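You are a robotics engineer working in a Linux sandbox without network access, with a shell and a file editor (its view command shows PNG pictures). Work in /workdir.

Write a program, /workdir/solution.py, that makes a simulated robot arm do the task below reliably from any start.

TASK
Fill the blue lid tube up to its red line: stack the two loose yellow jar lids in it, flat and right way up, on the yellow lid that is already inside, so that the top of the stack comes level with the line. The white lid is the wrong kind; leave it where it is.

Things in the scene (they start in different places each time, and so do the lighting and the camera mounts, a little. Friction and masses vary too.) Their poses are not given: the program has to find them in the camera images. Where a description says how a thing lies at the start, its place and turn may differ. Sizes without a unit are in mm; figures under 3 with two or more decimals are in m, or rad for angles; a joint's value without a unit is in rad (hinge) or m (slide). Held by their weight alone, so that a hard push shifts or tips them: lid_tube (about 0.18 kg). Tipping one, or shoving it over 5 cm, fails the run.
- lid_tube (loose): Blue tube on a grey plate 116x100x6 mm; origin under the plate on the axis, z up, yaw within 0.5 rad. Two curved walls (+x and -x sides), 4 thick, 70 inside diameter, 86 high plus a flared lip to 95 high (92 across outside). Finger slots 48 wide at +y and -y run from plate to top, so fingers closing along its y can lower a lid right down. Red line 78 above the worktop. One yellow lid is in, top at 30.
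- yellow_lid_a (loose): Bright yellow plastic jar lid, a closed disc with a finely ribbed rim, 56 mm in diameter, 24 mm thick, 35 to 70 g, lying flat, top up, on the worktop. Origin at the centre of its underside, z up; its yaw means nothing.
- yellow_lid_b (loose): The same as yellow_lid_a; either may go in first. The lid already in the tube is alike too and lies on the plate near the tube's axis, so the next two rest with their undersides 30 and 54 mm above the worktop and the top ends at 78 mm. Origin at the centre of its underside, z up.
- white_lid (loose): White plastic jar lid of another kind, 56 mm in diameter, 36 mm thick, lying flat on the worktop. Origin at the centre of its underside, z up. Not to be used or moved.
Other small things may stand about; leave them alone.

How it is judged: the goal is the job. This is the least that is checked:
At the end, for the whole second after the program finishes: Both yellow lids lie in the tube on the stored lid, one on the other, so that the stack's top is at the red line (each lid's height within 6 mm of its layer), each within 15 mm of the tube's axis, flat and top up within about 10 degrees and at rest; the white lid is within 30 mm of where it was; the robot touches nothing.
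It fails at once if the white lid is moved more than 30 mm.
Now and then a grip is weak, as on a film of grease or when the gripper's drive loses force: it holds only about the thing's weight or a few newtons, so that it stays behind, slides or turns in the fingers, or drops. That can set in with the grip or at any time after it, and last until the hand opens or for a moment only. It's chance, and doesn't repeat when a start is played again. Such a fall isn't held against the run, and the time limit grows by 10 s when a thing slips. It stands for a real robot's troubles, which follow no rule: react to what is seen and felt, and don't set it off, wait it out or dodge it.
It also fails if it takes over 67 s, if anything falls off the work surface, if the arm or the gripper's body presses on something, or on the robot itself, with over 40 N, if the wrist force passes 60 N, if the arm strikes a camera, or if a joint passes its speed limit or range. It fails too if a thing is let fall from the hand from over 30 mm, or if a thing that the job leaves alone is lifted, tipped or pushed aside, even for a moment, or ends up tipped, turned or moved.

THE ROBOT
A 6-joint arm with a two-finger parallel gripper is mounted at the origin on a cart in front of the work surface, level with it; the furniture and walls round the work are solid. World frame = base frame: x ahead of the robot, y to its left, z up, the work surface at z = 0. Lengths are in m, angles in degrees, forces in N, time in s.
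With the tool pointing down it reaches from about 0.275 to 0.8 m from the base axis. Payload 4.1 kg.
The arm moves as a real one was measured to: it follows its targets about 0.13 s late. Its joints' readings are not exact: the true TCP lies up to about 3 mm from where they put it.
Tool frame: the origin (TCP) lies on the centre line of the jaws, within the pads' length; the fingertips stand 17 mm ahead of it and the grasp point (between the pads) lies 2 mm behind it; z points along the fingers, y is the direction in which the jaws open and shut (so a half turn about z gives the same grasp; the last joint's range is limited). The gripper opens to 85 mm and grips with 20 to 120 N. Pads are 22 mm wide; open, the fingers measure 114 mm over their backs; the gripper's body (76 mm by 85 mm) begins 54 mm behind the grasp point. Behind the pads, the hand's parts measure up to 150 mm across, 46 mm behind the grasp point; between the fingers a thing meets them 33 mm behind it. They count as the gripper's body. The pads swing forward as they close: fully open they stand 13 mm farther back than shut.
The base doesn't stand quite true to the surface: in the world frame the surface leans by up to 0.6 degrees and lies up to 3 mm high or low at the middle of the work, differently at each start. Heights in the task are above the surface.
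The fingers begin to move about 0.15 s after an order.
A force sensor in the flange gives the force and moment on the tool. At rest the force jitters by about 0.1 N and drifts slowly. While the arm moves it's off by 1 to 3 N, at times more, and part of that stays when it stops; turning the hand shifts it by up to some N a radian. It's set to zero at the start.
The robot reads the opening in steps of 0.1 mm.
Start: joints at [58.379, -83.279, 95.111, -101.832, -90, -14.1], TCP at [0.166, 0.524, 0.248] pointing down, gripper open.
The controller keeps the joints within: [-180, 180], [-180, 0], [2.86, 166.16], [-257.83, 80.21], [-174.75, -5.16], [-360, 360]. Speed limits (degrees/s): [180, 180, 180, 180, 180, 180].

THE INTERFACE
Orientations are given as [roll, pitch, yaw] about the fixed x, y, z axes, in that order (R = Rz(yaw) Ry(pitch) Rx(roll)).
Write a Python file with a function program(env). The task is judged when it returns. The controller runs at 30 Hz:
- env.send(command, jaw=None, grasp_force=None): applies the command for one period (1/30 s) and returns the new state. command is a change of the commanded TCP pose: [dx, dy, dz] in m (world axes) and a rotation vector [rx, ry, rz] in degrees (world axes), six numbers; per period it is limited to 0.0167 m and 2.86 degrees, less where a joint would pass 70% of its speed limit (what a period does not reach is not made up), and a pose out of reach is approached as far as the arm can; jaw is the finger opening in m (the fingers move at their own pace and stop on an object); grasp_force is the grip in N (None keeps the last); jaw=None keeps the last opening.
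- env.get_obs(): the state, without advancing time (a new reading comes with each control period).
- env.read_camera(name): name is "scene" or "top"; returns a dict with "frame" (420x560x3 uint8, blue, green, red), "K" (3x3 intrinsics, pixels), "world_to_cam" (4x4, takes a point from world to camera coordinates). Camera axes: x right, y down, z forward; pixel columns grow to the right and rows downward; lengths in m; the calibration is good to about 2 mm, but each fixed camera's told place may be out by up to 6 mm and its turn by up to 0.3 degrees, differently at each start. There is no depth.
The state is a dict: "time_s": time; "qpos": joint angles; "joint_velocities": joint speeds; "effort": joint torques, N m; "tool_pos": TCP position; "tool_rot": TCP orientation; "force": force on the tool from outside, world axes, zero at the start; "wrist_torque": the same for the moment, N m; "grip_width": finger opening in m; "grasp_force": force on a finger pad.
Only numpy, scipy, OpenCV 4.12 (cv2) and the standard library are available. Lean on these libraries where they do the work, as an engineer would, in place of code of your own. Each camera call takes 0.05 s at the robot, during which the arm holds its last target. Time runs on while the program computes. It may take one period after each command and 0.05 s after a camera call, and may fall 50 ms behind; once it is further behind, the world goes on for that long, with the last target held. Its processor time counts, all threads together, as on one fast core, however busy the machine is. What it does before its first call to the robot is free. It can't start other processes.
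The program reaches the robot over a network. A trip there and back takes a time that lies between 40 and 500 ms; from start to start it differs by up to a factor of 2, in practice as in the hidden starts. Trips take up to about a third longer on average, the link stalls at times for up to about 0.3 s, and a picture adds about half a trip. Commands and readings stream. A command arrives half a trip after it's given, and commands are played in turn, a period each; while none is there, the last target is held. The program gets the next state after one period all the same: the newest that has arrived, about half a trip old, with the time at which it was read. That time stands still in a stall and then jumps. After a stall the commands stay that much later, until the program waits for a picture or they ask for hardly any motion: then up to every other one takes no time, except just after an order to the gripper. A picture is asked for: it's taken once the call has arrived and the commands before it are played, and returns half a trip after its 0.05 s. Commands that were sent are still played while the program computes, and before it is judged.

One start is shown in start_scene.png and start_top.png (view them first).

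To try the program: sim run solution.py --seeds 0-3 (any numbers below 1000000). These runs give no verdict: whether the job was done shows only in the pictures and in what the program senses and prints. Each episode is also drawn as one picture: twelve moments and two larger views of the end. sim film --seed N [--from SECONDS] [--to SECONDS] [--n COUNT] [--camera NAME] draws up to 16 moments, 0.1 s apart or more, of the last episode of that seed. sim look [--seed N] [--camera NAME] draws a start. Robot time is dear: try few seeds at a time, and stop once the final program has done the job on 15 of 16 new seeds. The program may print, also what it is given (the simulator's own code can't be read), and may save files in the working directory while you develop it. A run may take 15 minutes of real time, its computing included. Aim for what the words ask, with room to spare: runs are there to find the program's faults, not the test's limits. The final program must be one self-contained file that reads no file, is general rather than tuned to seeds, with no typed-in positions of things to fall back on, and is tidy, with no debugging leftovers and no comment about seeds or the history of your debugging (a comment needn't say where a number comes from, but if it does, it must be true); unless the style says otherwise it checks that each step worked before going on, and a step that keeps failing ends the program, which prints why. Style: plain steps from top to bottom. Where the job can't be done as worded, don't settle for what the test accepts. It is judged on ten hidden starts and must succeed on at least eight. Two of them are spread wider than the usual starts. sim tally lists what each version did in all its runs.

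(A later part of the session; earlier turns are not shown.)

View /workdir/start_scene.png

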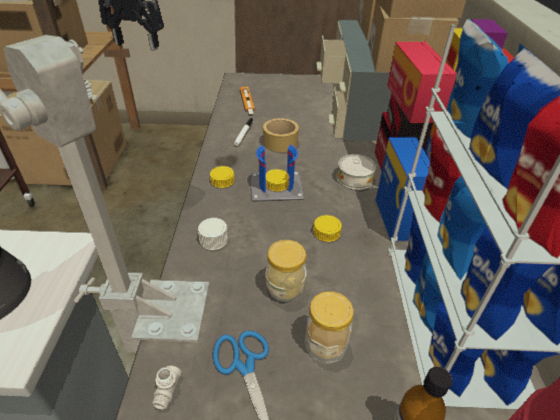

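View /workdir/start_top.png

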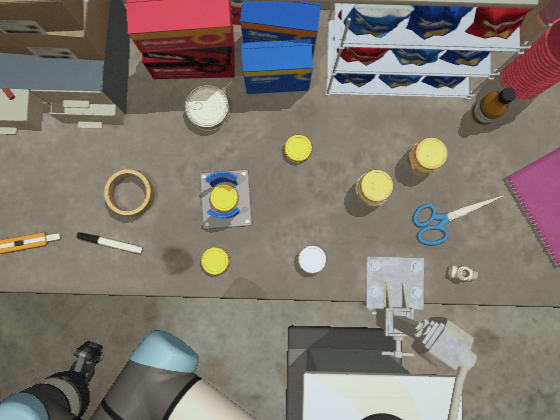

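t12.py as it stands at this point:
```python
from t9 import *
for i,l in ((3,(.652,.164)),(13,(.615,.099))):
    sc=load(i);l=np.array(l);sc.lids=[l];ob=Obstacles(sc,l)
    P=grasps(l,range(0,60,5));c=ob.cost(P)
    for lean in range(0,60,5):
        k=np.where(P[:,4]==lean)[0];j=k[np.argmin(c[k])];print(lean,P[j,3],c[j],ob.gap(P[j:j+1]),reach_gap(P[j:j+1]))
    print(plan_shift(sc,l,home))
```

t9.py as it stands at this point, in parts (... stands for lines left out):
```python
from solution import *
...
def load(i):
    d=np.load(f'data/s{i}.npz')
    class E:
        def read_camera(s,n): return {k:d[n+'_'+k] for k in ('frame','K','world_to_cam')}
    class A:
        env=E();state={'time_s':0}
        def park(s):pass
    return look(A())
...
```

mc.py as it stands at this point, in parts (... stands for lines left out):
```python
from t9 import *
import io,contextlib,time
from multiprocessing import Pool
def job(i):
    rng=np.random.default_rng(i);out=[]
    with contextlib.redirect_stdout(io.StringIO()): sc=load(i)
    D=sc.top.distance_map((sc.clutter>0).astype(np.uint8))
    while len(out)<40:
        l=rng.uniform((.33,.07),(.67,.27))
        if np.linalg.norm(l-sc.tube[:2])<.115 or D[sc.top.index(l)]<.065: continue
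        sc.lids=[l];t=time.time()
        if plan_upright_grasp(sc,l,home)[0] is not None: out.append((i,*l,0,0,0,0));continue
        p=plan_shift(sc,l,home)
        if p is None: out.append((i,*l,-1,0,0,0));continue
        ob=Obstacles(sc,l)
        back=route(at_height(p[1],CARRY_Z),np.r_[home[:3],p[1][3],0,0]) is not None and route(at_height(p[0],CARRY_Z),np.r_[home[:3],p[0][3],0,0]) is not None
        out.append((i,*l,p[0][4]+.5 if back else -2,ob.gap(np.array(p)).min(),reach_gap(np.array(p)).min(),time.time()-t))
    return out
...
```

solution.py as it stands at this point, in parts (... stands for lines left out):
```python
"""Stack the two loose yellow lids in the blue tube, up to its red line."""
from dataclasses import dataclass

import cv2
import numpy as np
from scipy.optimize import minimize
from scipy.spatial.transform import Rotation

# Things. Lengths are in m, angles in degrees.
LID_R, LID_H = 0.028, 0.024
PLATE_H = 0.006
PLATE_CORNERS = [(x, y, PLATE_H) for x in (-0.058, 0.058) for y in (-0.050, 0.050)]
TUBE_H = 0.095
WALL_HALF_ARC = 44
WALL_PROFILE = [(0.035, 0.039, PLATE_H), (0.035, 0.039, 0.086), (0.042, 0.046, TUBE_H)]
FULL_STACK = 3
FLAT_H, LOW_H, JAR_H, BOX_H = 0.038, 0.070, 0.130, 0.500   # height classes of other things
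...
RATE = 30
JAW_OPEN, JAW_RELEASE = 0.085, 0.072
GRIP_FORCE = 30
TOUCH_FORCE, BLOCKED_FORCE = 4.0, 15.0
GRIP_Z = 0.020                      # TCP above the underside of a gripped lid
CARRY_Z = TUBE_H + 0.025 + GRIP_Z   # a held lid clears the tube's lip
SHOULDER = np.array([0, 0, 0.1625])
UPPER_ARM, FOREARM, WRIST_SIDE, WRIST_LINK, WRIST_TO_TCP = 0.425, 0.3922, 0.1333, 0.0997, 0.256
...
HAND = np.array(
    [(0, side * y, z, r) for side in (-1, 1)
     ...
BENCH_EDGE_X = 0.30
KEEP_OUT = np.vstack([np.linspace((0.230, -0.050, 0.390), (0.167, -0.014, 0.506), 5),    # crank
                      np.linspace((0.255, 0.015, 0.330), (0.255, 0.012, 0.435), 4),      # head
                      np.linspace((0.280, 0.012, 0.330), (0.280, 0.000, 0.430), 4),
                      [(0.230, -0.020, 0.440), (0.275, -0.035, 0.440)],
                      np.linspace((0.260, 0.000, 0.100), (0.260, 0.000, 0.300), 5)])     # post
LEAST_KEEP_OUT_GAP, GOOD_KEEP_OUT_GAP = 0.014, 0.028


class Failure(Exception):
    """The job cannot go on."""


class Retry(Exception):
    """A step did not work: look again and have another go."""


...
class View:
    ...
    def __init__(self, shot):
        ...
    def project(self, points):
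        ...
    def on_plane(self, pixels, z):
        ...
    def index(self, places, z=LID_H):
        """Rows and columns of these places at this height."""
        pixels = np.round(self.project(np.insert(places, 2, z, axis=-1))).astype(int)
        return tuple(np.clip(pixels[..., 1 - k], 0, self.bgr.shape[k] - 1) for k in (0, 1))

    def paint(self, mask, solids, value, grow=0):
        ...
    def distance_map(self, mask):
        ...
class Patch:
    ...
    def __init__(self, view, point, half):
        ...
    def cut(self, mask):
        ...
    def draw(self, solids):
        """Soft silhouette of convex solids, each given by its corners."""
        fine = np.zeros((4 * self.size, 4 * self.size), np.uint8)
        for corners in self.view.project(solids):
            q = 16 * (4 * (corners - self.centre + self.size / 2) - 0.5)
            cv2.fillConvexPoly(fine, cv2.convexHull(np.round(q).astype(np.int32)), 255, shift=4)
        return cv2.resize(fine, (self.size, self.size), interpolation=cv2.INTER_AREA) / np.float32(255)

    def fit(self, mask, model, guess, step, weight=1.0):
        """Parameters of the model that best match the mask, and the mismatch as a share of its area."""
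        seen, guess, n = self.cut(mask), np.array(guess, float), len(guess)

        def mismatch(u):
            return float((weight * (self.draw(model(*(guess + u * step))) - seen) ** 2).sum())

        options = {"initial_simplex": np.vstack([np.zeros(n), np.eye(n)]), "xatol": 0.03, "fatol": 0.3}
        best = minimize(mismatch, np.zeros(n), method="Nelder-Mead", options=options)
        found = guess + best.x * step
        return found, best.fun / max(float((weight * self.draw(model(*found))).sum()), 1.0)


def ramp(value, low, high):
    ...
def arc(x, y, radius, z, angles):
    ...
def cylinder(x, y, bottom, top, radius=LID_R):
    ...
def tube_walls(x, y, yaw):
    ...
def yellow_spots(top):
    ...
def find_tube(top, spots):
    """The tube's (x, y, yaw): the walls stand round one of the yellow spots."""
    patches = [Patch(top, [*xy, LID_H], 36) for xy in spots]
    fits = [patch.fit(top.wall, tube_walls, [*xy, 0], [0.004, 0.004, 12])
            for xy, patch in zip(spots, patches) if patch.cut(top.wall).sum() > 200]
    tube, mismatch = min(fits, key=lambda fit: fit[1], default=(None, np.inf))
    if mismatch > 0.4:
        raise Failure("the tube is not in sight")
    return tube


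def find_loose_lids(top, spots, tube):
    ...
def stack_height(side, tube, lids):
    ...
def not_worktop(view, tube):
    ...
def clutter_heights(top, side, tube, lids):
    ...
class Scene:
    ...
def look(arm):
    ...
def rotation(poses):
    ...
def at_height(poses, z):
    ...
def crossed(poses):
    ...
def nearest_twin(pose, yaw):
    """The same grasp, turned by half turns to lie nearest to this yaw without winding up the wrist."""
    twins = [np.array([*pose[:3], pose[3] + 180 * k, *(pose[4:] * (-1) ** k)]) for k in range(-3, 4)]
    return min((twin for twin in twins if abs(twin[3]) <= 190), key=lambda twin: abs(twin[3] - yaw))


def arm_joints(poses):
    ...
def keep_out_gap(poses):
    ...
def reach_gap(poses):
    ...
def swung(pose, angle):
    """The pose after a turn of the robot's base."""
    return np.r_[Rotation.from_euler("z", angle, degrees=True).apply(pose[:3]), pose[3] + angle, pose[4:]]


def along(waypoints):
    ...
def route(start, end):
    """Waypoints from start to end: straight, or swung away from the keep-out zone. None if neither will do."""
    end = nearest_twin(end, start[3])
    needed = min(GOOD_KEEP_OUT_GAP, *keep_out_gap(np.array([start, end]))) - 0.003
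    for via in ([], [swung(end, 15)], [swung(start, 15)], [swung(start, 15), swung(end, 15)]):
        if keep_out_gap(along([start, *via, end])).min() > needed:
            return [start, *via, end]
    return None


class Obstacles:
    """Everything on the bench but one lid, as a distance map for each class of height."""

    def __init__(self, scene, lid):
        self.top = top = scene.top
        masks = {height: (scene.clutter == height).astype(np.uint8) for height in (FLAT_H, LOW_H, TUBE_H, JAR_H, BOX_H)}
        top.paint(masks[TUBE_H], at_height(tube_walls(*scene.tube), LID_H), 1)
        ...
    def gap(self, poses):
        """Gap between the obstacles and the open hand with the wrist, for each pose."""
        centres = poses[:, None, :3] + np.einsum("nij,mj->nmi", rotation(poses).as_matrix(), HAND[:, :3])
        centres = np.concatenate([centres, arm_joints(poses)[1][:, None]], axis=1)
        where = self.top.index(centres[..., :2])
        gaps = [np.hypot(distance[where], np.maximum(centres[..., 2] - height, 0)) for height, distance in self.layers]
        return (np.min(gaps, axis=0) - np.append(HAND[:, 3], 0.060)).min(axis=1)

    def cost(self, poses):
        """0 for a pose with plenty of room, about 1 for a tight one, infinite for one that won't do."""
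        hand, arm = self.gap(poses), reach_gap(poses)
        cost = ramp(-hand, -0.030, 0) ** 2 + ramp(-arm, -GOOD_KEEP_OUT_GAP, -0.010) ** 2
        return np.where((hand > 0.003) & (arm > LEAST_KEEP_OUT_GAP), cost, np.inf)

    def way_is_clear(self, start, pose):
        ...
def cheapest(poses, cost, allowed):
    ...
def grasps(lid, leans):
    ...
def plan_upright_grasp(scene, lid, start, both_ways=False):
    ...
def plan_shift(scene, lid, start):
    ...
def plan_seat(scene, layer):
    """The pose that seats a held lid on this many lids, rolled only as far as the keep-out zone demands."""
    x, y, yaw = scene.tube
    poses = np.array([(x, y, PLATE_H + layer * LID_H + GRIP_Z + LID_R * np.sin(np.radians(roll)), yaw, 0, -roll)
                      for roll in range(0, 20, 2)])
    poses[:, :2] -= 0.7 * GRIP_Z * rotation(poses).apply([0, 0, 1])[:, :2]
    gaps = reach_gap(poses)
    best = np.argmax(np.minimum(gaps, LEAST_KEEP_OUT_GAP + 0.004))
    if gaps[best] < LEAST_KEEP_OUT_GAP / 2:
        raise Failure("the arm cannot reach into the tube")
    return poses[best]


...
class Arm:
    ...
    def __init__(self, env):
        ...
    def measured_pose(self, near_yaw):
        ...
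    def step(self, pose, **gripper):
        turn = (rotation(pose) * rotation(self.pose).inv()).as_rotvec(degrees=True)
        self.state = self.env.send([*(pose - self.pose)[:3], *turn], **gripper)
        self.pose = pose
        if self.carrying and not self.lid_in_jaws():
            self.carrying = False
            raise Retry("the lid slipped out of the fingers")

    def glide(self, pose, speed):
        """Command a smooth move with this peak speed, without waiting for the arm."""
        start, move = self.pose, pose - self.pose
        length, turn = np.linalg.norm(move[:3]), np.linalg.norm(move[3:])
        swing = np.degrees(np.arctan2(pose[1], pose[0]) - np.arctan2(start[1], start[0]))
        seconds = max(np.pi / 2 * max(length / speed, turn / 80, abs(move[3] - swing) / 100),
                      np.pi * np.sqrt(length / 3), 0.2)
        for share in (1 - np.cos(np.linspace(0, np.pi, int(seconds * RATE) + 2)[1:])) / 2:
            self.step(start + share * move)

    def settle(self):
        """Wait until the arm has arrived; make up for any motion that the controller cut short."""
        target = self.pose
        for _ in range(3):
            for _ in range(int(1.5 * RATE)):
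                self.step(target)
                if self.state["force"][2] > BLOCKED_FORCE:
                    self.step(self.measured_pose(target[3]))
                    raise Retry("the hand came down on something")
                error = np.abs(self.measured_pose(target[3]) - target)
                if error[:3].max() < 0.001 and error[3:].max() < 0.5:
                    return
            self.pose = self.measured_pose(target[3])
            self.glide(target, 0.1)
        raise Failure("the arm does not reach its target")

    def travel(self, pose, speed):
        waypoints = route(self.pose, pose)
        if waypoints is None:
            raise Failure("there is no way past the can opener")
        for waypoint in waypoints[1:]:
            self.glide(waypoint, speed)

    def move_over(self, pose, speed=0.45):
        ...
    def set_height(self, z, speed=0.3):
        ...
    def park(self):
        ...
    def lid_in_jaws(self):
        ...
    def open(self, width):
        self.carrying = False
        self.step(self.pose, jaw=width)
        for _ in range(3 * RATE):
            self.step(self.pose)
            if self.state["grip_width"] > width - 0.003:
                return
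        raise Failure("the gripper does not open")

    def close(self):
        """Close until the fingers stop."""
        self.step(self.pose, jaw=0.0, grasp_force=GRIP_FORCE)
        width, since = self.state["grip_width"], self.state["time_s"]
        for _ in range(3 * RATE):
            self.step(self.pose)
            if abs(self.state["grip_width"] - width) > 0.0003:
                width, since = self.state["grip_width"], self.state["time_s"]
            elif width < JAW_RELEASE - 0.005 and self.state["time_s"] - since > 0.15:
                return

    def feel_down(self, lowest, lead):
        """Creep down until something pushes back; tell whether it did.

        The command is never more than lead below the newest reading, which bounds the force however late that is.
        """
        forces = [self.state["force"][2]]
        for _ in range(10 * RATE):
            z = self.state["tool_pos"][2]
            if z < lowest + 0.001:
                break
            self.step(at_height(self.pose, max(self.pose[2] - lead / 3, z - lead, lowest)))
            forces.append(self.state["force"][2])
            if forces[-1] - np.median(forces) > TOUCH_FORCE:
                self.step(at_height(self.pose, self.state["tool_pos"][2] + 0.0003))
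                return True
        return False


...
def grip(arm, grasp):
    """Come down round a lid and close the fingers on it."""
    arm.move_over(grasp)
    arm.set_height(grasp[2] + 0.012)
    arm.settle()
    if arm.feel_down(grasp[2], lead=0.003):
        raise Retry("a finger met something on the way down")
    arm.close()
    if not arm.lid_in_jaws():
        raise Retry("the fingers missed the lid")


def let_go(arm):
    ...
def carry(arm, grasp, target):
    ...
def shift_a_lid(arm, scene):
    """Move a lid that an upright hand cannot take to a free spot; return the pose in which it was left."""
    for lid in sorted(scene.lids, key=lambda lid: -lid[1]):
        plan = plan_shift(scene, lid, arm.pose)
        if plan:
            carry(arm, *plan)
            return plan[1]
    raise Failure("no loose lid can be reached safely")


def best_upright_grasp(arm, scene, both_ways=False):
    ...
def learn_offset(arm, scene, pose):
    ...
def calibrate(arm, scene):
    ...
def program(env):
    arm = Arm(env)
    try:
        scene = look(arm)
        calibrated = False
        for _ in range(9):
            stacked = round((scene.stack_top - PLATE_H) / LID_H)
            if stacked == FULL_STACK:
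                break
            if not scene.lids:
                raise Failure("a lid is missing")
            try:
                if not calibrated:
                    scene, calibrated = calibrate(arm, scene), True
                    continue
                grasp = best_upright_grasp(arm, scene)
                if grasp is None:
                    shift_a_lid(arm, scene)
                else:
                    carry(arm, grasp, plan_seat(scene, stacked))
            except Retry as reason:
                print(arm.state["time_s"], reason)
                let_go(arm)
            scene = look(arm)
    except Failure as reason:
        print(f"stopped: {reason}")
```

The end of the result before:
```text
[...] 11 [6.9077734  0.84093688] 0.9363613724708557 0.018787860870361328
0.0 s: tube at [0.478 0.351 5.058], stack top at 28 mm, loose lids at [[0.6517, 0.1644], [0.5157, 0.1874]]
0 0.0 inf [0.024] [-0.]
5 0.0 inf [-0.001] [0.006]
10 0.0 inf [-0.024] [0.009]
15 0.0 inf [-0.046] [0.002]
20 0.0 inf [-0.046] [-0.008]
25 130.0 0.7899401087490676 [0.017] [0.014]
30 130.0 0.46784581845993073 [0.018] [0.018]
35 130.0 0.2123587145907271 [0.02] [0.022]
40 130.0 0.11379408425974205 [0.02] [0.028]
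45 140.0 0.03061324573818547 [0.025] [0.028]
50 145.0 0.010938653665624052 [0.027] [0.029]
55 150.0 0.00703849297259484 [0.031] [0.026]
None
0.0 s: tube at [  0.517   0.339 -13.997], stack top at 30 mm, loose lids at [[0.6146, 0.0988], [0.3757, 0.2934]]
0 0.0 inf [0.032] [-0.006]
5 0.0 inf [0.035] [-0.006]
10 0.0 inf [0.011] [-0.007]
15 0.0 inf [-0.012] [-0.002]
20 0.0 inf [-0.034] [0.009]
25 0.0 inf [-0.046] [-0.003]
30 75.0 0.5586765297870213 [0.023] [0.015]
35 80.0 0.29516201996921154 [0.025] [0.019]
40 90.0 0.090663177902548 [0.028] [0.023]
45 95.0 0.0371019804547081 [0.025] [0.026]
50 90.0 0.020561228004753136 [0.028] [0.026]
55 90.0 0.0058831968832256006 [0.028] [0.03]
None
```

```bash
cd /workdir; cat > t12.py <<'E'
from t9 import *
T=[]
for i,l in ((3,(.652,.164)),(13,(.615,.099))):
    sc=load(i);l=np.array(l);sc.lids=[l];ob=Obstacles(sc,l)
    spots = sc.tube[:2] + np.mgrid[-0.3:0.3:0.015, -0.2:0.2:0.015].reshape(2, -1).T
    edges = cv2.Canny(cv2.GaussianBlur(sc.top.bgr, (3, 3), 0), 30, 70)
    bare = sc.top.distance_map(edges)[sc.top.index(spots)]
    free = (bare > 0.04) & (np.linalg.norm(spots - sc.tube[:2], axis=1) > 0.11) & (spots[:, 0] > BENCH_EDGE_X + 0.05)
    P=lambda y,le:np.c_[spots,np.tile([.024,y,le,0],(len(spots),1))]
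    up=np.min([ob.cost(P(y,0)) for y in range(0,180,30)],0)
    le=np.min([ob.cost(P(y,45)) for y in range(0,360,30)],0)
    im=sc.top.bgr.copy();im[edges>0]=255;im=cv2.resize(im,None,fx=2.5,fy=2.5)
    for s,f,u,e in zip(spots,free,up,le):
        c=(255*int(f),255*int(u<.25),255*int(e<9));cv2.circle(im,tuple((sc.top.project([*s,.024])*2.5).astype(int).tolist()),4,c,-1)
    T.append(im[150:850,200:1050])
cv2.imwrite('pics/m.png',np.hstack(T))
E
python3 t12.py
```

View /workdir/pics/m.png

```text
0.0 s: tube at [0.478 0.351 5.058], stack top at 28 mm, loose lids at [[0.6517, 0.1644], [0.5157, 0.1874]]
0.0 s: tube at [  0.517   0.339 -13.997], stack top at 30 mm, loose lids at [[0.6146, 0.0988], [0.3757, 0.2934]]
```

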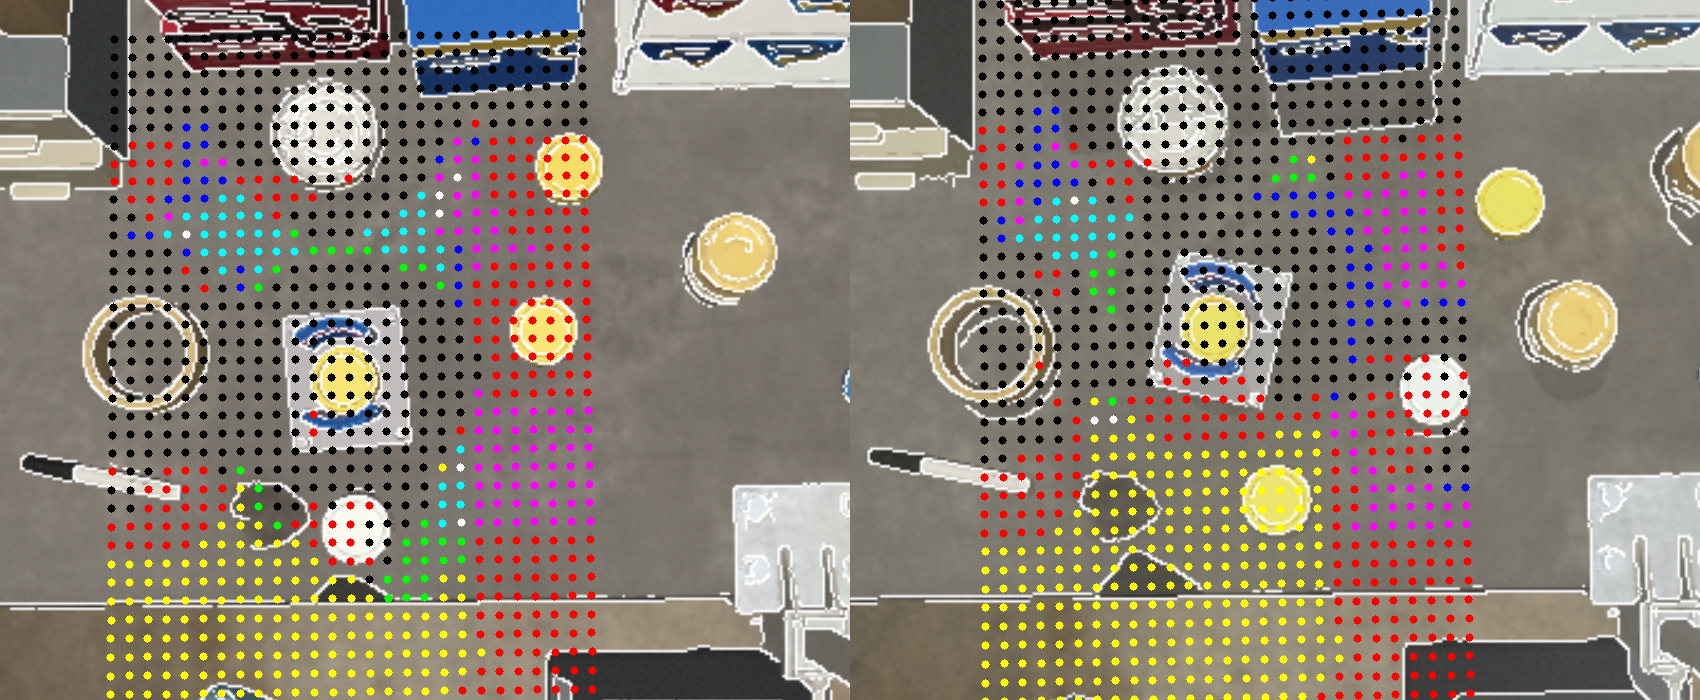

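```bash
cd /workdir; cp solution.py v2.py; cat > solution.py <<'E'
"""Stack the two loose yellow lids in the blue tube, up to its red line.

The steps are in program(), at the end. Lengths are in m, angles in degrees, forces in N.
"""
from dataclasses import dataclass

import cv2
import numpy as np
from scipy.optimize import minimize
from scipy.spatial.transform import Rotation

# The things.
LID_R, LID_H = 0.028, 0.024
PLATE_H, TUBE_H = 0.006, 0.095
PLATE_CORNERS = [(x, y, PLATE_H) for x in (-0.058, 0.058) for y in (-0.050, 0.050)]
WALL_HALF_ARC = 44
WALL_PROFILE = [(0.035, 0.039, PLATE_H), (0.035, 0.039, 0.086), (0.042, 0.046, TUBE_H)]   # radii, height
FULL_STACK = 3
FLAT_H, LOW_H, JAR_H, BOX_H = 0.038, 0.070, 0.130, 0.500   # classes of height for everything else

# The robot. A pose is (x, y, z, yaw, lean, roll): the hand leans about the jaws' axis and rolls across it.
RATE = 30
JAW_OPEN, JAW_RELEASE = 0.085, 0.072
GRIP_FORCE, TOUCH_FORCE, BLOCKED_FORCE = 30, 6, 15
GRIP_Z = 0.019                      # TCP above the underside of a gripped lid
CARRY_Z = TUBE_H + 0.025 + GRIP_Z   # a held lid clears the tube's lip
SHOW_PADS = np.array([0.46, 0.32, 0.16, 125, 55, 0])   # the top camera sees the sides of the pads
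SHOULDER = np.array([0, 0, 0.1625])
UPPER_ARM, FOREARM, WRIST_SIDE, WRIST_LINK, WRIST_TO_TCP = 0.425, 0.3922, 0.1333, 0.0997, 0.256
# The open hand as spheres (x, y, z, radius) in the tool frame: fingers and linkage, body, wrist.
HAND = np.array(
    [(0, side * y, z, r) for side in (-1, 1)
     for y, z, r in ((0.047, 0, 0.012), (0.048, -0.020, 0.015), (0.055, -0.048, 0.021), (0.050, -0.075, 0.022))]
    + [(0.028 * np.cos(a), 0.033 * np.sin(a), -0.066, 0.012) for a in np.radians(range(0, 360, 45))]
    + [(0, 0, -z, 0.046) for z in np.arange(0.10, 0.30, 0.03)])

# Fixed furniture: the bench's near edge, and the keep-out zone of the can opener bolted to it.
# The forearm would pass through that zone with the hand upright over the right-hand part of the bench.
BENCH_EDGE_X = 0.30
KEEP_OUT = np.vstack([np.linspace((0.230, -0.050, 0.390), (0.167, -0.014, 0.506), 5),    # crank
                      np.linspace((0.255, 0.015, 0.330), (0.255, 0.012, 0.435), 4),      # head
                      np.linspace((0.280, 0.012, 0.330), (0.280, 0.000, 0.430), 4),
                      [(0.230, -0.020, 0.440), (0.275, -0.035, 0.440)],
                      np.linspace((0.260, 0.000, 0.100), (0.260, 0.000, 0.300), 5)])     # post
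LEAST_KEEP_OUT_GAP, GOOD_KEEP_OUT_GAP = 0.014, 0.028

MAX_SETBACKS = 5


class Failure(Exception):
    """The job cannot go on."""


class Setback(Exception):
    """A step did not work: let go, look again and have another try."""


def ramp(value, low, high):
    """0 at low, 1 at high, and held beyond them."""
    return np.clip((value - low) / (high - low), 0, 1)


def rotation(poses):
    return Rotation.from_euler("ZYX", np.asarray(poses)[..., 3:] + (0, 0, 180), degrees=True)


def at_height(poses, z):
    poses = np.array(poses, float)
    poses[..., 2] = z
    return poses


def layer_top(count):
    return PLATE_H + count * LID_H


# ---------------------------------------------------------------- seeing

class View:
    """One picture, its soft colour masks and its geometry. The offset corrects the camera's told place."""

    def __init__(self, shot, offset=(0, 0)):
        self.bgr, self.K = shot["frame"], shot["K"]
        self.pose = np.linalg.inv(shot["world_to_cam"])
        self.pose[:2, 3] += offset
        self.pixel_size = (self.pose[2, 3] - LID_H) / self.K[0, 0]   # for a view from above
        b, g, r = cv2.split(self.bgr.astype(np.float32))
        light = np.maximum(np.maximum(r, g), b) + 10
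        self.yellowness = (np.minimum(r, g) - b) / light
        self.yellow = ramp(self.yellowness, 0.2, 0.4)
        blue, red = ramp((b - np.maximum(r, 0.8 * g)) / light, 0.15, 0.35), ramp((r - g) / light, 0.2, 0.4)
        self.wall = np.maximum(blue, red)

    def project(self, points):
        p = (np.asarray(points) - self.pose[:3, 3]) @ self.pose[:3, :3] @ self.K.T
        return p[..., :2] / p[..., 2:]

    def on_plane(self, pixels, z):
        rays = np.insert(np.asarray(pixels, float), 2, 1, axis=-1) @ (self.pose[:3, :3] @ np.linalg.inv(self.K)).T
        return self.pose[:2, 3] + rays[..., :2] * (z - self.pose[2, 3]) / rays[..., 2:]

    def index(self, places, z=LID_H):
        """Rows and columns of these places at this height."""
        pixels = np.round(self.project(np.insert(places, 2, z, axis=-1))).astype(int)
        return tuple(np.clip(pixels[..., 1 - k], 0, self.bgr.shape[k] - 1) for k in (0, 1))

    def paint(self, mask, solids, value, grow=0):
        for corners in solids:
            hull = cv2.convexHull(np.round(self.project(corners)).astype(np.int32))
            cv2.fillConvexPoly(mask, hull, value)
            cv2.polylines(mask, [hull], True, value, 2 * grow + 1)

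    def distance_map(self, mask):
        return cv2.distanceTransform((mask == 0).astype(np.uint8), cv2.DIST_L2, 5) * self.pixel_size


class Patch:
    """A square of a view round a point, in which drawn models are compared with a mask."""

    def __init__(self, view, point, half):
        self.view, self.size = view, 2 * half + 1
        self.centre = np.round(view.project(point))

    def cut(self, mask):
        return cv2.getRectSubPix(mask, (self.size, self.size), tuple(self.centre))

    def draw(self, solids):
        """Soft silhouette of convex solids, each given by its corners."""
        fine = np.zeros((4 * self.size, 4 * self.size), np.uint8)
        for corners in self.view.project(solids):
            q = 16 * (4 * (corners - self.centre + self.size / 2) - 0.5)
            cv2.fillConvexPoly(fine, cv2.convexHull(np.round(q).astype(np.int32)), 255, shift=4)
        return cv2.resize(fine, (self.size, self.size), interpolation=cv2.INTER_AREA) / np.float32(255)

    def fit(self, mask, model, guess, step, weight=1.0):
        """Parameters of the model that best match the mask, and the mismatch as a share of its area."""
        seen, guess, n = self.cut(mask), np.array(guess, float), len(guess)

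        def mismatch(u):
            return float((weight * (self.draw(model(*(guess + u * step))) - seen) ** 2).sum())

        options = {"initial_simplex": np.vstack([np.zeros(n), np.eye(n)]), "xatol": 0.03, "fatol": 0.3}
        best = minimize(mismatch, np.zeros(n), method="Nelder-Mead", options=options)
        found = guess + best.x * step
        return found, best.fun / max(float((weight * self.draw(model(*found))).sum()), 1.0)


def arc(x, y, radius, z, angles):
    a = np.radians(angles)
    return np.c_[x + radius * np.cos(a), y + radius * np.sin(a), np.full(len(a), z)]


def cylinder(x, y, radius=LID_R, bottom=0.0, top=LID_H):
    angles = np.arange(0, 360, 12)
    return np.array([np.vstack([arc(x, y, radius, bottom, angles), arc(x, y, radius, top, angles)])])


def tube_walls(x, y, yaw):
    pieces = []
    for side in (0, 180):
        angles = yaw + side + np.linspace(-WALL_HALF_ARC, WALL_HALF_ARC, 7)
        rings = [np.stack([arc(x, y, inner, z, angles), arc(x, y, outer, z, angles)], axis=1)
                 for inner, outer, z in WALL_PROFILE]
        for low, high in zip(rings, rings[1:]):
            pieces.append(np.concatenate([low[:-1], low[1:], high[:-1], high[1:]], axis=1))
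    return np.concatenate(pieces)


def find_pads(top, pose):
    """Where the view puts the TCP, from the light sides of the shut pads on the black hand, and how good a match."""
    def strip(ys, zs):
        return pose[:3] + rotation(pose).apply([(upper, y, z) for y in ys for z in zs])

    upper, zoom, search = 0.011 * np.sign(rotation(pose).apply([1, 0, 0])[2]), 5, 12
    patch = Patch(top, pose[:3], 18)
    pads = patch.draw([strip((side * 0.0015, side * 0.007), (-0.0225, 0.015)) for side in (-1, 1)])
    fingers = patch.draw([strip((-0.011, 0.011), (-0.034, 0.012))])
    seen = Patch(top, pose[:3], 18 + search).cut(top.bgr.min(axis=2).astype(np.float32))
    seen, pads, fingers = (cv2.resize(image, None, fx=zoom, fy=zoom) for image in (seen, pads, fingers))
    match = cv2.matchTemplate(seen, pads, cv2.TM_CCOEFF_NORMED, mask=(fingers > 0.5).astype(np.float32))
    _, score, _, corner = cv2.minMaxLoc(np.nan_to_num(match, posinf=0))
    return top.on_plane(top.project(pose[:3]) + np.array(corner) / zoom - search, pose[2]), score


def yellow_spots(top):
    """Places, within reach, of the yellow patches that are wide enough to be a lid."""
    mask = cv2.morphologyEx((top.yellow > 0.5).astype(np.uint8), cv2.MORPH_CLOSE, np.ones((3, 3)))
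    depth = top.distance_map(1 - mask)
    spots = []
    while True:
        _, radius, _, pixel = cv2.minMaxLoc(depth)
        if radius < 0.75 * LID_R:
            return spots
        cv2.circle(depth, pixel, int(1.5 * radius / top.pixel_size), 0, -1)
        xy = top.on_plane(pixel, LID_H)
        if xy[0] > BENCH_EDGE_X - LID_R and np.linalg.norm(xy) < 0.8:
            spots.append(xy)


def find_tube(top, spots):
    """The tube's (x, y, yaw): its walls stand round one of the yellow spots."""
    patches = [Patch(top, [*xy, LID_H], 36) for xy in spots]
    fits = [patch.fit(top.wall, tube_walls, [*xy, 0], [0.004, 0.004, 12])
            for xy, patch in zip(spots, patches) if patch.cut(top.wall).sum() > 200]
    tube, mismatch = min(fits, key=lambda fit: fit[1], default=(None, np.inf))
    if mismatch > 0.5:
        raise Failure("the tube is not in sight")
    return tube


def fit_disc(top, spot, spots, height=LID_H):
    """Centre, radius and mismatch of the yellow disc at a spot, leaving out walls and neighbouring spots."""
    patch = Patch(top, [*spot, LID_H], 19)
    weight = 1 - patch.cut(top.wall)
    for other in spots:
        if other is not spot:
            weight *= 1 - patch.draw(cylinder(*other, LID_R + 0.004))
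    found, mismatch = patch.fit(top.yellow, lambda x, y, r: cylinder(x, y, r, height - LID_H, height),
                                [*spot, LID_R], 0.002, weight)
    return found[:2], found[2], mismatch


def find_loose_lids(top, spots, tube):
    """Centres of the lids that lie flat outside the tube. Jar tops are yellow too, but wider."""
    discs = [fit_disc(top, spot, spots) for spot in spots if np.linalg.norm(spot - tube[:2]) > 0.035]
    return [centre for centre, radius, mismatch in discs if abs(radius - LID_R) < 0.002 and mismatch < 0.06]


def measure_stack(top, side, spots, tube, lids):
    """Height of the stack's top, read against the tube's walls in the side view, and its shift from the axis."""
    spot = min(spots, key=lambda xy: np.linalg.norm(xy - tube[:2]))
    shift = fit_disc(top, spot, spots, layer_top(max(FULL_STACK - len(lids), 1)))[0] - tube[:2]
    patch = Patch(side, [*tube[:2], TUBE_H / 2], 40)
    axis, _ = patch.fit(side.wall, lambda x, y: tube_walls(x, y, tube[2]), tube[:2], 0.005, 1 - patch.cut(side.yellow))
    weight = 1 - patch.cut(side.wall)
    for lid in lids:
        weight *= 1 - patch.draw(cylinder(*(lid + axis - tube[:2]), LID_R + 0.003))
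    seen = patch.cut(ramp(side.yellowness, 0.35, 0.55))
    heights = np.arange(0.020, 0.115, 0.001)
    mismatch = [(weight * (patch.draw(cylinder(*(axis + shift), LID_R, PLATE_H, height)) - seen) ** 2).sum()
                for height in heights]
    return heights[np.argmin(mismatch)], np.linalg.norm(shift)


def not_worktop(view, tube):
    """Mask of whatever is coloured, or much brighter or darker than the worktop round the tube."""
    _, saturation, value = cv2.split(cv2.cvtColor(cv2.blur(view.bgr, (3, 3)), cv2.COLOR_BGR2HSV))
    worktop = np.median(Patch(view, [*tube[:2], 0], 70).cut(value))
    return ((saturation > 90) | (value > 1.3 * worktop) | (value < 0.25 * worktop)).astype(np.uint8)


def clutter_heights(top, side, tube, lids):
    """For each pixel of the top view, the height class of what stands there, the tube and yellow lids aside.

    The class comes from a thing's size and from whether the side view shows bare worktop above it.
    """
    mask = not_worktop(top, tube)
    plate = Rotation.from_euler("z", tube[2], degrees=True).apply(PLATE_CORNERS) + (*tube[:2], 0)
    top.paint(mask, [plate, *tube_walls(*tube), *(cylinder(*lid)[0] for lid in lids)], 0, grow=3)
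    top.paint(mask, [[(x, y, 0) for x in (-0.3, BENCH_EDGE_X) for y in (-0.8, 1.2)]], 0)
    mask = cv2.morphologyEx(mask, cv2.MORPH_CLOSE, np.ones((5, 5)))
    count, labels, stats, _ = cv2.connectedComponentsWithStats(mask)
    (short, long), area = np.sort(stats[:, 2:4] * top.pixel_size).T, stats[:, 4]
    rows, columns = np.nonzero(labels)
    above = not_worktop(side, tube)[side.index(top.on_plane(np.c_[columns, rows], 0.09), 0.09)]
    filled = np.bincount(labels[rows, columns], above, count) / area
    heights = np.select([area < 6, short > 0.12, long < 0.068, filled < 0.4], [0, BOX_H, FLAT_H, LOW_H], JAR_H)
    return heights[labels] * mask


@dataclass
class Scene:
    top: View
    tube: np.ndarray
    lids: list
    stack_top: float
    stack_shift: float
    clutter: np.ndarray

    @property
    def stacked(self):
        return round((self.stack_top - PLATE_H) / LID_H)

    @property
    def stack_is_neat(self):
        return (abs(self.stack_top - layer_top(self.stacked)) < 0.006 and self.stack_shift < 0.012
                and self.stacked + len(self.lids) <= FULL_STACK)


def read_scene(shots, camera_offset):
    top, side = View(shots["top"], camera_offset), View(shots["scene"])
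    spots = yellow_spots(top)
    tube = find_tube(top, spots)
    lids = find_loose_lids(top, spots, tube)
    scene = Scene(top, tube, lids, *measure_stack(top, side, spots, tube, lids), clutter_heights(top, side, tube, lids))
    print(f"stack top at {1000 * scene.stack_top:.0f} mm, {1000 * scene.stack_shift:.1f} mm off the tube's axis at "
          f"{tube[:2].round(3)}; loose lids at {np.round(lids, 3).tolist()}")
    return scene


# ---------------------------------------------------------------- planning

def arm_joints(poses):
    """Centres of the elbow, the first wrist joint and the wrist above the hand, for each pose."""
    fingers = rotation(poses).apply([0, 0, 1])
    centre = poses[:, :3] - WRIST_TO_TCP * fingers
    radius = np.maximum(np.hypot(centre[:, 0], centre[:, 1]), WRIST_SIDE)
    base = np.arctan2(centre[:, 1], centre[:, 0]) - np.arcsin(WRIST_SIDE / radius)
    ahead = np.c_[np.cos(base), np.sin(base), 0 * base]
    left = np.cross([0, 0, 1], ahead)
    link = np.cross(left, fingers)
    wrist = centre - WRIST_SIDE * left + WRIST_LINK * link / np.linalg.norm(link, axis=1, keepdims=True)
    span = np.linalg.norm(wrist - SHOULDER, axis=1)
    lift = (np.arctan2(wrist[:, 2] - SHOULDER[2], np.sum(wrist * ahead, axis=1))
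            + np.arccos(np.clip((UPPER_ARM ** 2 + span ** 2 - FOREARM ** 2) / (2 * UPPER_ARM * span), -1, 1)))
    elbow = SHOULDER + UPPER_ARM * (np.cos(lift)[:, None] * ahead + np.outer(np.sin(lift), [0, 0, 1]))
    return elbow, wrist, centre


def keep_out_gap(poses):
    """Gap between the keep-out zone and the forearm with its two joints; negative for a pose out of reach."""
    elbow, wrist, centre = arm_joints(poses)
    span = np.linalg.norm(wrist - SHOULDER, axis=1)
    in_reach = (0.25 < span) & (span < 0.78) & (np.linalg.norm(centre[:, :2], axis=1) < 0.78)
    elbow, wrist = elbow[:, None], wrist[:, None]
    share = np.clip(np.sum((KEEP_OUT - elbow) * (wrist - elbow), axis=2, keepdims=True) / FOREARM ** 2, 0, 1)
    parts = ((elbow + share * (wrist - elbow), 0.038), (elbow, 0.050), (wrist, 0.060))
    gaps = [np.linalg.norm(KEEP_OUT - part, axis=2).min(axis=1) - radius for part, radius in parts]
    return np.where(in_reach, np.min(gaps, axis=0), -1)


def descent_gap(poses):
    """The least keep-out gap on the way straight down to each pose."""
    return np.min([keep_out_gap(at_height(poses, z)) for z in np.linspace(poses[:, 2], CARRY_Z, 3)], axis=0)


def nearest_twin(pose, yaw):
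    """The same grasp, turned by half turns to lie nearest to this yaw without winding up the wrist."""
    twins = [np.array([*pose[:3], pose[3] + 180 * k, *(pose[4:] * (-1) ** k)]) for k in range(-3, 4)]
    return min((twin for twin in twins if abs(twin[3]) <= 230), key=lambda twin: abs(twin[3] - yaw))


def swung(pose, angle):
    """The pose after a turn of the robot's base."""
    return np.r_[Rotation.from_euler("z", angle, degrees=True).apply(pose[:3]), pose[3] + angle, pose[4:]]


def along(waypoints):
    return np.vstack([np.linspace(a, b, 30) for a, b in zip(waypoints, waypoints[1:])])


def route(start, end):
    """Waypoints from start to end: straight, or swung away from the keep-out zone. None if neither will do."""
    end = nearest_twin(end, start[3])
    needed = min(GOOD_KEEP_OUT_GAP, *keep_out_gap(np.array([start, end]))) - 0.003
    for via in ([], [swung(end, 15)], [swung(start, 15)], [swung(start, 15), swung(end, 15)]):
        if keep_out_gap(along([start, *via, end])).min() > max(needed, 0):
            return [start, *via, end]
    return None


class Obstacles:
    """Everything on the bench but one lid, as a distance map for each class of height."""

    def __init__(self, scene, lid):
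        self.top = top = scene.top
        masks = {h: (scene.clutter == h).astype(np.uint8) for h in (FLAT_H, LOW_H, TUBE_H, JAR_H, BOX_H)}
        top.paint(masks[TUBE_H], at_height(tube_walls(*scene.tube), LID_H), 1)
        top.paint(masks[TUBE_H], cylinder(*scene.tube[:2]), 1)
        top.paint(masks[FLAT_H], [cylinder(*other)[0] for other in scene.lids if other is not lid], 1)
        self.layers = [(height, top.distance_map(mask)) for height, mask in masks.items()]

    def gap(self, poses):
        """Gap between the obstacles and the open hand with the wrist, for each pose."""
        centres = poses[:, None, :3] + np.einsum("nij,mj->nmi", rotation(poses).as_matrix(), HAND[:, :3])
        centres = np.concatenate([centres, arm_joints(poses)[1][:, None]], axis=1)
        where = self.top.index(centres[..., :2])
        gaps = [np.hypot(distance[where], np.maximum(centres[..., 2] - height, 0)) for height, distance in self.layers]
        return (np.min(gaps, axis=0) - np.append(HAND[:, 3], 0.060)).min(axis=1)

    def cost(self, poses):
        """0 for a pose with plenty of room, about 1 for a tight one, infinite for one that won't do."""
        hand, arm = self.gap(poses), descent_gap(poses)
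        cost = ramp(hand, 0.022, 0) ** 2 + ramp(arm, GOOD_KEEP_OUT_GAP, 0.010) ** 2
        return np.where((hand > 0.003) & (arm > LEAST_KEEP_OUT_GAP), cost, np.inf)

    def cheapest(self, poses, cost, start):
        """The pose of least cost to which the way from start is clear, or None."""
        for i in np.argsort(cost)[:30]:
            waypoints = np.isfinite(cost[i]) and route(start, at_height(poses[i], CARRY_Z))
            if waypoints and self.gap(along(waypoints)).min() > 0.002:
                return poses[i]
        return None


def grasps(scene, lid, lean):
    """Grasps all round a lid. The hand stays a little higher if it leans, or if the tube's plate is near."""
    z = GRIP_Z + 0.004 * ramp(lean, 0, 30) + 0.004 * (np.linalg.norm(lid - scene.tube[:2]) < 0.095)
    return np.array([(*lid, z, yaw, lean, 0) for yaw in range(0, 360 if lean else 180, 5)])


def plan_upright_grasp(scene, start):
    """An upright grasp with room to spare on the nearest lid that allows one, or None."""
    for lid in sorted(scene.lids, key=lambda lid: np.linalg.norm(lid - start[:2])):
        obstacles, poses = Obstacles(scene, lid), grasps(scene, lid, 0)
        cost = obstacles.cost(poses)
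        turn = np.abs(np.sin(np.radians(poses[:, 3] - scene.tube[2])))
        grasp = obstacles.cheapest(poses, np.where(cost < 0.55, cost + 0.1 * turn, np.inf), start)
        if grasp is not None:
            return grasp
    return None


def free_spots(scene, obstacles, lid):
    """Places where an upright hand could take a lid up again, and a cost for each.

    Edges in the picture count against a place, since a white thing in shadow shows only by them.
    """
    spots = scene.tube[:2] + np.mgrid[-0.27:0.27:0.012, -0.2:0.2:0.012].reshape(2, -1).T
    to_tube = np.linalg.norm(spots - scene.tube[:2], axis=1)
    to_clutter = np.min([distance for _, distance in obstacles.layers], axis=0)[scene.top.index(spots)]
    free = (to_clutter > 0.05) & (to_tube > 0.11) & (spots[:, 0] > BENCH_EDGE_X + 0.05)
    spots, to_tube = spots[free], to_tube[free]
    upright = np.min([obstacles.cost(np.c_[spots, np.tile((GRIP_Z, yaw, 0, 0), (len(spots), 1))])
                      for yaw in range(0, 180, 30)], axis=0)
    edges = cv2.Canny(cv2.GaussianBlur(scene.top.bgr, (3, 3), 0), 30, 70)
    to_edge = scene.top.distance_map(edges)[scene.top.index(spots)]
    cost = 2 * upright + ramp(to_edge, 0.05, 0.03) + to_tube + np.linalg.norm(spots - lid, axis=1)
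    return spots[upright < 0.25], cost[upright < 0.25]


def plan_shift(scene, start):
    """A grasp on a lid, leaning if need be, and the pose that puts it down flat at a free spot; or None."""
    for lid in sorted(scene.lids, key=lambda lid: -lid[1]):
        obstacles = Obstacles(scene, lid)
        spots, spot_cost = free_spots(scene, obstacles, lid)
        if len(spots) == 0:
            continue
        choices = [grasps(scene, lid, lean) for lean in range(0, 60, 5)]
        choices = [(poses, obstacles.cost(poses) + poses[:, 4] / 60) for poses in choices]
        for poses, cost in sorted(choices, key=lambda choice: choice[1].min()):
            grasp = obstacles.cheapest(poses, cost, start)
            if grasp is None:
                continue
            turns = range(-150, 151, 30)
            drops = np.vstack([np.c_[spots, np.tile(grasp[2:] + (0, turn, 0, 0), (len(spots), 1))] for turn in turns])
            drop_cost = obstacles.cost(drops) + np.concatenate([spot_cost + abs(turn) / 300 for turn in turns])
            drop = obstacles.cheapest(drops, drop_cost, at_height(grasp, CARRY_Z))
            if drop is not None:
                return grasp, drop
    return None


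def plan_seat(scene, count):
    """The pose that seats a held lid on this many lids, rolled only as far as the keep-out zone demands."""
    x, y, yaw = scene.tube
    poses = np.array([(x, y, layer_top(count) + GRIP_Z + LID_R * np.sin(np.radians(roll)), yaw, 0, -roll)
                      for roll in range(0, 20, 2)])
    poses[:, :2] -= 0.7 * GRIP_Z * rotation(poses).apply([0, 0, 1])[:, :2]
    gaps = descent_gap(poses)
    best = np.argmax(np.minimum(gaps, LEAST_KEEP_OUT_GAP + 0.004))
    if gaps[best] < LEAST_KEEP_OUT_GAP / 2:
        raise Failure("the arm cannot reach into the tube")
    return poses[best]


# ---------------------------------------------------------------- moving

class Arm:
    """Straight moves of the hand, and the gripper. While a lid is carried, every period checks that it is there."""

    def __init__(self, env):
        self.env = env
        self.state = env.get_obs()
        self.home = self.pose = self.measured_pose(0)
        self.carrying = False

    def measured_pose(self, near_yaw):
        roll, lean, yaw = self.state["tool_rot"]
        return np.array([*self.state["tool_pos"], near_yaw + (yaw - near_yaw + 180) % 360 - 180, lean, roll % 360 - 180])

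    def lid_in_jaws(self):
        return abs(self.state["grip_width"] - 2 * LID_R) < 0.006

    def grip_is_firm(self):
        return self.lid_in_jaws() and self.state["grasp_force"] > GRIP_FORCE / 2

    def step(self, pose, **gripper):
        turn = (rotation(pose) * rotation(self.pose).inv()).as_rotvec(degrees=True)
        self.state = self.env.send([*(pose - self.pose)[:3], *turn], **gripper)
        self.pose = pose
        if self.carrying and not self.lid_in_jaws():
            raise Setback("the lid slipped out of the fingers")

    def glide(self, pose, speed):
        """Command a smooth move with this peak speed, without waiting for the arm."""
        start, move = self.pose, pose - self.pose
        length, turn = np.linalg.norm(move[:3]), np.linalg.norm(move[3:])
        swing = np.degrees(np.arctan2(pose[1], pose[0]) - np.arctan2(start[1], start[0]))
        seconds = max(np.pi / 2 * max(length / speed, turn / 80, abs(move[3] - swing) / 100),
                      np.pi * np.sqrt(length / 3))
        for share in (1 - np.cos(np.linspace(0, np.pi, int(seconds * RATE) + 2)[1:])) / 2:
            self.step(start + share * move)

    def travel(self, pose, speed=0.45):
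        waypoints = route(self.pose, pose)
        if waypoints is None:
            raise Failure("there is no way past the can opener")
        for waypoint in waypoints[1:]:
            self.glide(waypoint, speed)

    def set_height(self, z, speed=0.3):
        self.glide(at_height(self.pose, z), speed)

    def settle(self):
        """Wait until the arm has arrived; make up for any motion that the controller cut short."""
        target = self.pose
        for _ in range(3):
            for _ in range(int(1.5 * RATE)):
                self.step(target)
                actual = self.measured_pose(target[3])
                if self.state["force"][2] > BLOCKED_FORCE:
                    self.step(at_height(target, actual[2]))
                    raise Setback("the hand came down on something")
                if np.all(np.abs(actual - target) < (0.001, 0.001, 0.001, 0.5, 0.5, 0.5)):
                    return
            self.pose = actual
            self.glide(target, 0.1)
        raise Failure("the arm does not reach its target")

    def feel_down(self, lowest):
        """Creep down until something pushes back; tell whether it did.

        The command stays within 2.5 mm of the newest reading, which bounds the force however late that is.
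        """
        forces = [self.state["force"][2]]
        for _ in range(15 * RATE):
            z = self.state["tool_pos"][2]
            if z < lowest + 0.001:
                return False
            self.step(at_height(self.pose, max(self.pose[2] - 0.001, z - 0.0025, lowest)))
            forces.append(self.state["force"][2])
            if forces[-1] - np.median(forces) > TOUCH_FORCE:
                self.step(at_height(self.pose, self.state["tool_pos"][2] + 0.0003))
                return True
        raise Failure("the arm does not go down")

    def open(self, width):
        self.carrying = False
        for _ in range(3 * RATE):
            self.step(self.pose, jaw=width)
            if self.state["grip_width"] > width - 0.003:
                return
        raise Failure("the gripper does not open")

    def close(self):
        """Close until the fingers stop."""
        self.step(self.pose, jaw=0.0, grasp_force=GRIP_FORCE)
        width, since = self.state["grip_width"], self.state["time_s"]
        for _ in range(3 * RATE):
            self.step(self.pose)
            if abs(self.state["grip_width"] - width) > 0.0003:
                width, since = self.state["grip_width"], self.state["time_s"]
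            elif width < JAW_RELEASE - 0.005 and self.state["time_s"] - since > 0.15:
                return


# ---------------------------------------------------------------- the steps

def take_pictures(arm):
    """Go back to the start's place, out of the cameras' way, and read both."""
    arm.travel(np.r_[arm.home[:3], arm.pose[3], 0, 0])
    arm.settle()
    return {name: arm.env.read_camera(name) for name in ("top", "scene")}


def measure_camera_offset(arm):
    """Show the shut fingers to the top camera; return how far its idea of the world is out."""
    arm.step(arm.pose, jaw=0.0)
    for turn in (0, -20, 20):
        arm.travel(SHOW_PADS + (0, 0, 0, turn, 0, 0))
        arm.settle()
        top = View(arm.env.read_camera("top"))
        seen, score = find_pads(top, arm.pose)
        if score > 0.75:
            offset = arm.pose[:2] - seen
            print(f"the top camera is out by {(1000 * offset).round(1)} mm (match {score:.2f})")
            arm.step(arm.pose, jaw=JAW_OPEN)
            return offset
    raise Failure("the top camera does not find the fingers")


def grip(arm, grasp, feel_from=0.010):
    """Come down round a lid and get a firm grip on it."""
    arm.travel(at_height(grasp, CARRY_Z))
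    arm.set_height(grasp[2] + feel_from)
    arm.settle()
    if arm.feel_down(grasp[2]):
        arm.set_height(arm.pose[2] + 0.004)
    for _ in range(3):
        arm.close()
        if arm.grip_is_firm():
            return
        if not arm.lid_in_jaws():
            raise Setback("the fingers missed the lid")
        print("the grip is weak: gripping again")
        arm.open(JAW_RELEASE)
    raise Setback("the grip stays weak")


def let_go(arm):
    arm.open(max(JAW_RELEASE, arm.state["grip_width"]))
    arm.set_height(max(CARRY_Z, arm.pose[2]))
    arm.step(arm.pose, jaw=JAW_OPEN)


def set_down(arm, z):
    """Lower the held lid until it rests, which it should do with the TCP at z, and let go of it."""
    arm.set_height(z + 0.020, speed=0.15)
    arm.settle()
    if not arm.feel_down(z - 0.012):
        raise Setback("the lid was not felt to touch down")
    print(f"touched down {1000 * (arm.pose[2] - z):+.1f} mm from the expected height at {arm.state['time_s']:.1f} s")
    let_go(arm)


def carry(arm, grasp, target):
    """Pick a lid up and set it down at the target. If the grip weakens in the lift, put it back."""
    grip(arm, grasp)
    arm.carrying = True
    arm.set_height(CARRY_Z, speed=0.2)
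    if not arm.grip_is_firm():
        set_down(arm, grasp[2])
        raise Setback("the grip weakened, so the lid was put back")
    arm.travel(at_height(target, CARRY_Z), speed=0.3)
    arm.settle()
    set_down(arm, target[2])


def straighten_stack(arm, scene):
    """Centre the top lid between the jaws, through the slots, and let it settle."""
    grip(arm, plan_seat(scene, max(FULL_STACK - len(scene.lids) - 1, 1)), feel_from=0.045)
    let_go(arm)


def move_next_lid(arm, scene):
    """Stack a lid if an upright hand can take one; otherwise move one to where it can."""
    if not scene.lids:
        raise Failure("a yellow lid is neither in the tube nor seen lying flat on the bench")
    grasp = plan_upright_grasp(scene, arm.pose)
    plan = plan_shift(scene, arm.pose) if grasp is None else (grasp, plan_seat(scene, scene.stacked))
    if plan is None:
        raise Failure("no loose lid can be reached safely")
    carry(arm, *plan)


def program(env):
    arm = Arm(env)
    try:
        # 1. Look at the bench, then correct the top camera against the robot's own fingers.
        shots = take_pictures(arm)
        camera_offset = measure_camera_offset(arm)
        scene = read_scene(shots, camera_offset)

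        # 2. Handle one lid at a time, and look at the outcome each time, until the stack is at the line.
        for _ in range(MAX_MOVES):
            try:
                if scene.stack_is_neat:
                    move_next_lid(arm, scene)
                else:
                    straighten_stack(arm, scene)
            except Setback as reason:
                print(f"setback at {arm.state['time_s']:.1f} s: {reason}")
                let_go(arm)
            scene = read_scene(take_pictures(arm), camera_offset)
            if scene.stacked == FULL_STACK and scene.stack_is_neat:
                print("done: the stack is level with the red line")
                return
        raise Failure(f"the stack is not complete after {MAX_MOVES} moves")
    except (Failure, Setback) as reason:
        print(f"stopped: {reason}")
E
sed -i 's/MAX_SETBACKS = 5/MAX_MOVES = 8/' solution.py
cat > t9.py <<'E'
from solution import *
np.set_printoptions(precision=3,suppress=True,linewidth=250)
def load(i):
    d=np.load(f'data/s{i}.npz')
    return read_scene({n:{k:d[n+'_'+k] for k in ('frame','K','world_to_cam')} for n in ('top','scene')},np.zeros(2))
home=np.array([.166,.524,.248,72.5,0,0])
if __name__=='__main__':
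    import time
    for i in range(14):
        t=time.time();sc=load(i);t1=time.time();print('   ',plan_upright_grasp(sc,SHOW_PADS),plan_shift(sc,SHOW_PADS),'%.2f %.2f'%(t1-t,time.time()-t1))
E
python3 t9.py
python3 - <<'E'
s=open('mc.py').read()
s=s.replace("plan_upright_grasp(sc,l,home)[0]","plan_upright_grasp(sc,st)").replace("plan_shift(sc,l,home)","plan_shift(sc,st)").replace("reach_gap","descent_gap").replace("sc.lids=[l];","sc.lids=[l];st=[home,SHOW_PADS][len(out)%2];")
open('mc.py','w').write(s)
E
OMP_NUM_THREADS=1 python3 mc.py
```

```text
stack top at 29 mm, 1.9 mm off the tube's axis at [0.442 0.395]; loose lids at [[0.603, 0.229], [0.391, 0.243]]
    [  0.391   0.243   0.019 150.      0.      0.   ] (array([  0.391,   0.243,   0.02 , 110.   ,   5.   ,   0.   ]), array([  0.484,   0.279,   0.02 , 110.   ,   5.   ,   0.   ])) 0.12 0.12
stack top at 29 mm, 1.0 mm off the tube's axis at [0.515 0.35 ]; loose lids at [[0.508, 0.181], [0.627, 0.264]]
    [ 0.627  0.264  0.019 25.     0.     0.   ] (array([ 0.627,  0.264,  0.02 , 50.   ,  5.   ,  0.   ]), array([ 0.425,  0.27 ,  0.02 , 50.   ,  5.   ,  0.   ])) 0.10 0.11
stack top at 28 mm, 1.7 mm off the tube's axis at [0.583 0.261]; loose lids at [[0.593, 0.128], [0.446, 0.342]]
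    [  0.446   0.342   0.019 155.      0.      0.   ] (array([0.446, 0.342, 0.019, 0.   , 0.   , 0.   ]), array([0.577, 0.397, 0.019, 0.   , 0.   , 0.   ])) 0.10 0.14
stack top at 28 mm, 1.2 mm off the tube's axis at [0.478 0.351]; loose lids at [[0.652, 0.164], [0.516, 0.187]]
    None (array([ 0.516,  0.187,  0.022, 95.   , 20.   ,  0.   ]), array([ 0.364,  0.259,  0.022, 95.   , 20.   ,  0.   ])) 0.10 0.11
stack top at 29 mm, 0.9 mm off the tube's axis at [0.479 0.277]; loose lids at [[0.428, 0.141], [0.389, 0.387]]
    [  0.389   0.387   0.019 155.      0.      0.   ] (array([0.389, 0.387, 0.019, 0.   , 0.   , 0.   ]), array([ 0.485,  0.389,  0.019, 30.   ,  0.   ,  0.   ])) 0.10 0.12
stack top at 29 mm, 2.3 mm off the tube's axis at [0.477 0.347]; loose lids at [[0.449, 0.178], [0.349, 0.33]]
    [  0.349   0.33    0.019 170.      0.      0.   ] (array([0.349, 0.33 , 0.019, 0.   , 0.   , 0.   ]), array([0.351, 0.255, 0.019, 0.   , 0.   , 0.   ])) 0.09 0.10
stack top at 28 mm, 1.3 mm off the tube's axis at [0.513 0.247]; loose lids at [[0.33, 0.327], [0.631, 0.213]]
    [  0.33    0.327   0.019 175.      0.      0.   ] (array([0.33 , 0.327, 0.019, 0.   , 0.   , 0.   ]), array([0.399, 0.287, 0.019, 0.   , 0.   , 0.   ])) 0.09 0.14
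stack top at 29 mm, 1.9 mm off the tube's axis at [0.427 0.368]; loose lids at [[0.386, 0.26], [0.558, 0.304]]
    [ 0.386  0.26   0.019 25.     0.     0.   ] (array([0.558, 0.304, 0.019, 0.   , 0.   , 0.   ]), array([0.541, 0.384, 0.019, 0.   , 0.   , 0.   ])) 0.10 0.11
stack top at 28 mm, 1.4 mm off the tube's axis at [0.399 0.401]; loose lids at [[0.458, 0.285], [0.572, 0.214]]
    [ 0.458  0.285  0.019 15.     0.     0.   ] (array([0.458, 0.285, 0.019, 0.   , 0.   , 0.   ]), array([0.573, 0.393, 0.019, 0.   , 0.   , 0.   ])) 0.10 0.11
stack top at 29 mm, 1.5 mm off the tube's axis at [0.433 0.29 ]; loose lids at [[0.373, 0.395], [0.583, 0.254]]
    [  0.373   0.395   0.019 165.      0.      0.   ] (array([ 0.373,  0.395,  0.019, 60.   ,  0.   ,  0.   ]), array([ 0.451,  0.402,  0.019, 60.   ,  0.   ,  0.   ])) 0.09 0.11
stack top at 30 mm, 2.1 mm off the tube's axis at [0.554 0.375]; loose lids at [[0.587, 0.212], [0.488, 0.153]]
    None (array([ 0.587,  0.212,  0.022, 60.   , 20.   ,  0.   ]), array([ 0.452,  0.283,  0.022, 60.   , 20.   ,  0.   ])) 0.09 0.12
stack top at 27 mm, 1.7 mm off the tube's axis at [0.392 0.262]; loose lids at [[0.342, 0.39], [0.503, 0.138]]
    [  0.342   0.39    0.019 155.      0.      0.   ] (array([ 0.342,  0.39 ,  0.019, 60.   ,  0.   ,  0.   ]), array([ 0.434,  0.374,  0.019, 60.   ,  0.   ,  0.   ])) 0.10 0.13
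stack top at 28 mm, 1.6 mm off the tube's axis at [0.46  0.335]; loose lids at [[0.469, 0.169], [0.354, 0.26]]
    [  0.354   0.26    0.019 160.      0.      0.   ] (array([0.354, 0.26 , 0.019, 0.   , 0.   , 0.   ]), array([0.574, 0.411, 0.019, 0.   , 0.   , 0.   ])) 0.10 0.10
stack top at 29 mm, 2.7 mm off the tube's axis at [0.517 0.339]; loose lids at [[0.615, 0.099], [0.376, 0.293]]
    [  0.376   0.293   0.019 165.      0.      0.   ] (array([0.376, 0.293, 0.019, 0.   , 0.   , 0.   ]), array([0.595, 0.439, 0.019, 0.   , 0.   , 0.   ])) 0.11 0.12
560 fail 3
[[ 2.     0.664  0.159 -1.   ]
 [ 6.     0.559  0.136 -1.   ]
 [11.     0.413  0.141 -1.   ]]
[[ 5.5    0.003  0.014  0.12 ]
 [10.5    0.012  0.022  0.128]
 [25.5    0.021  0.026  0.146]
 [40.5    0.03   0.029  0.169]
 [55.5    0.059  0.034  0.184]]
```

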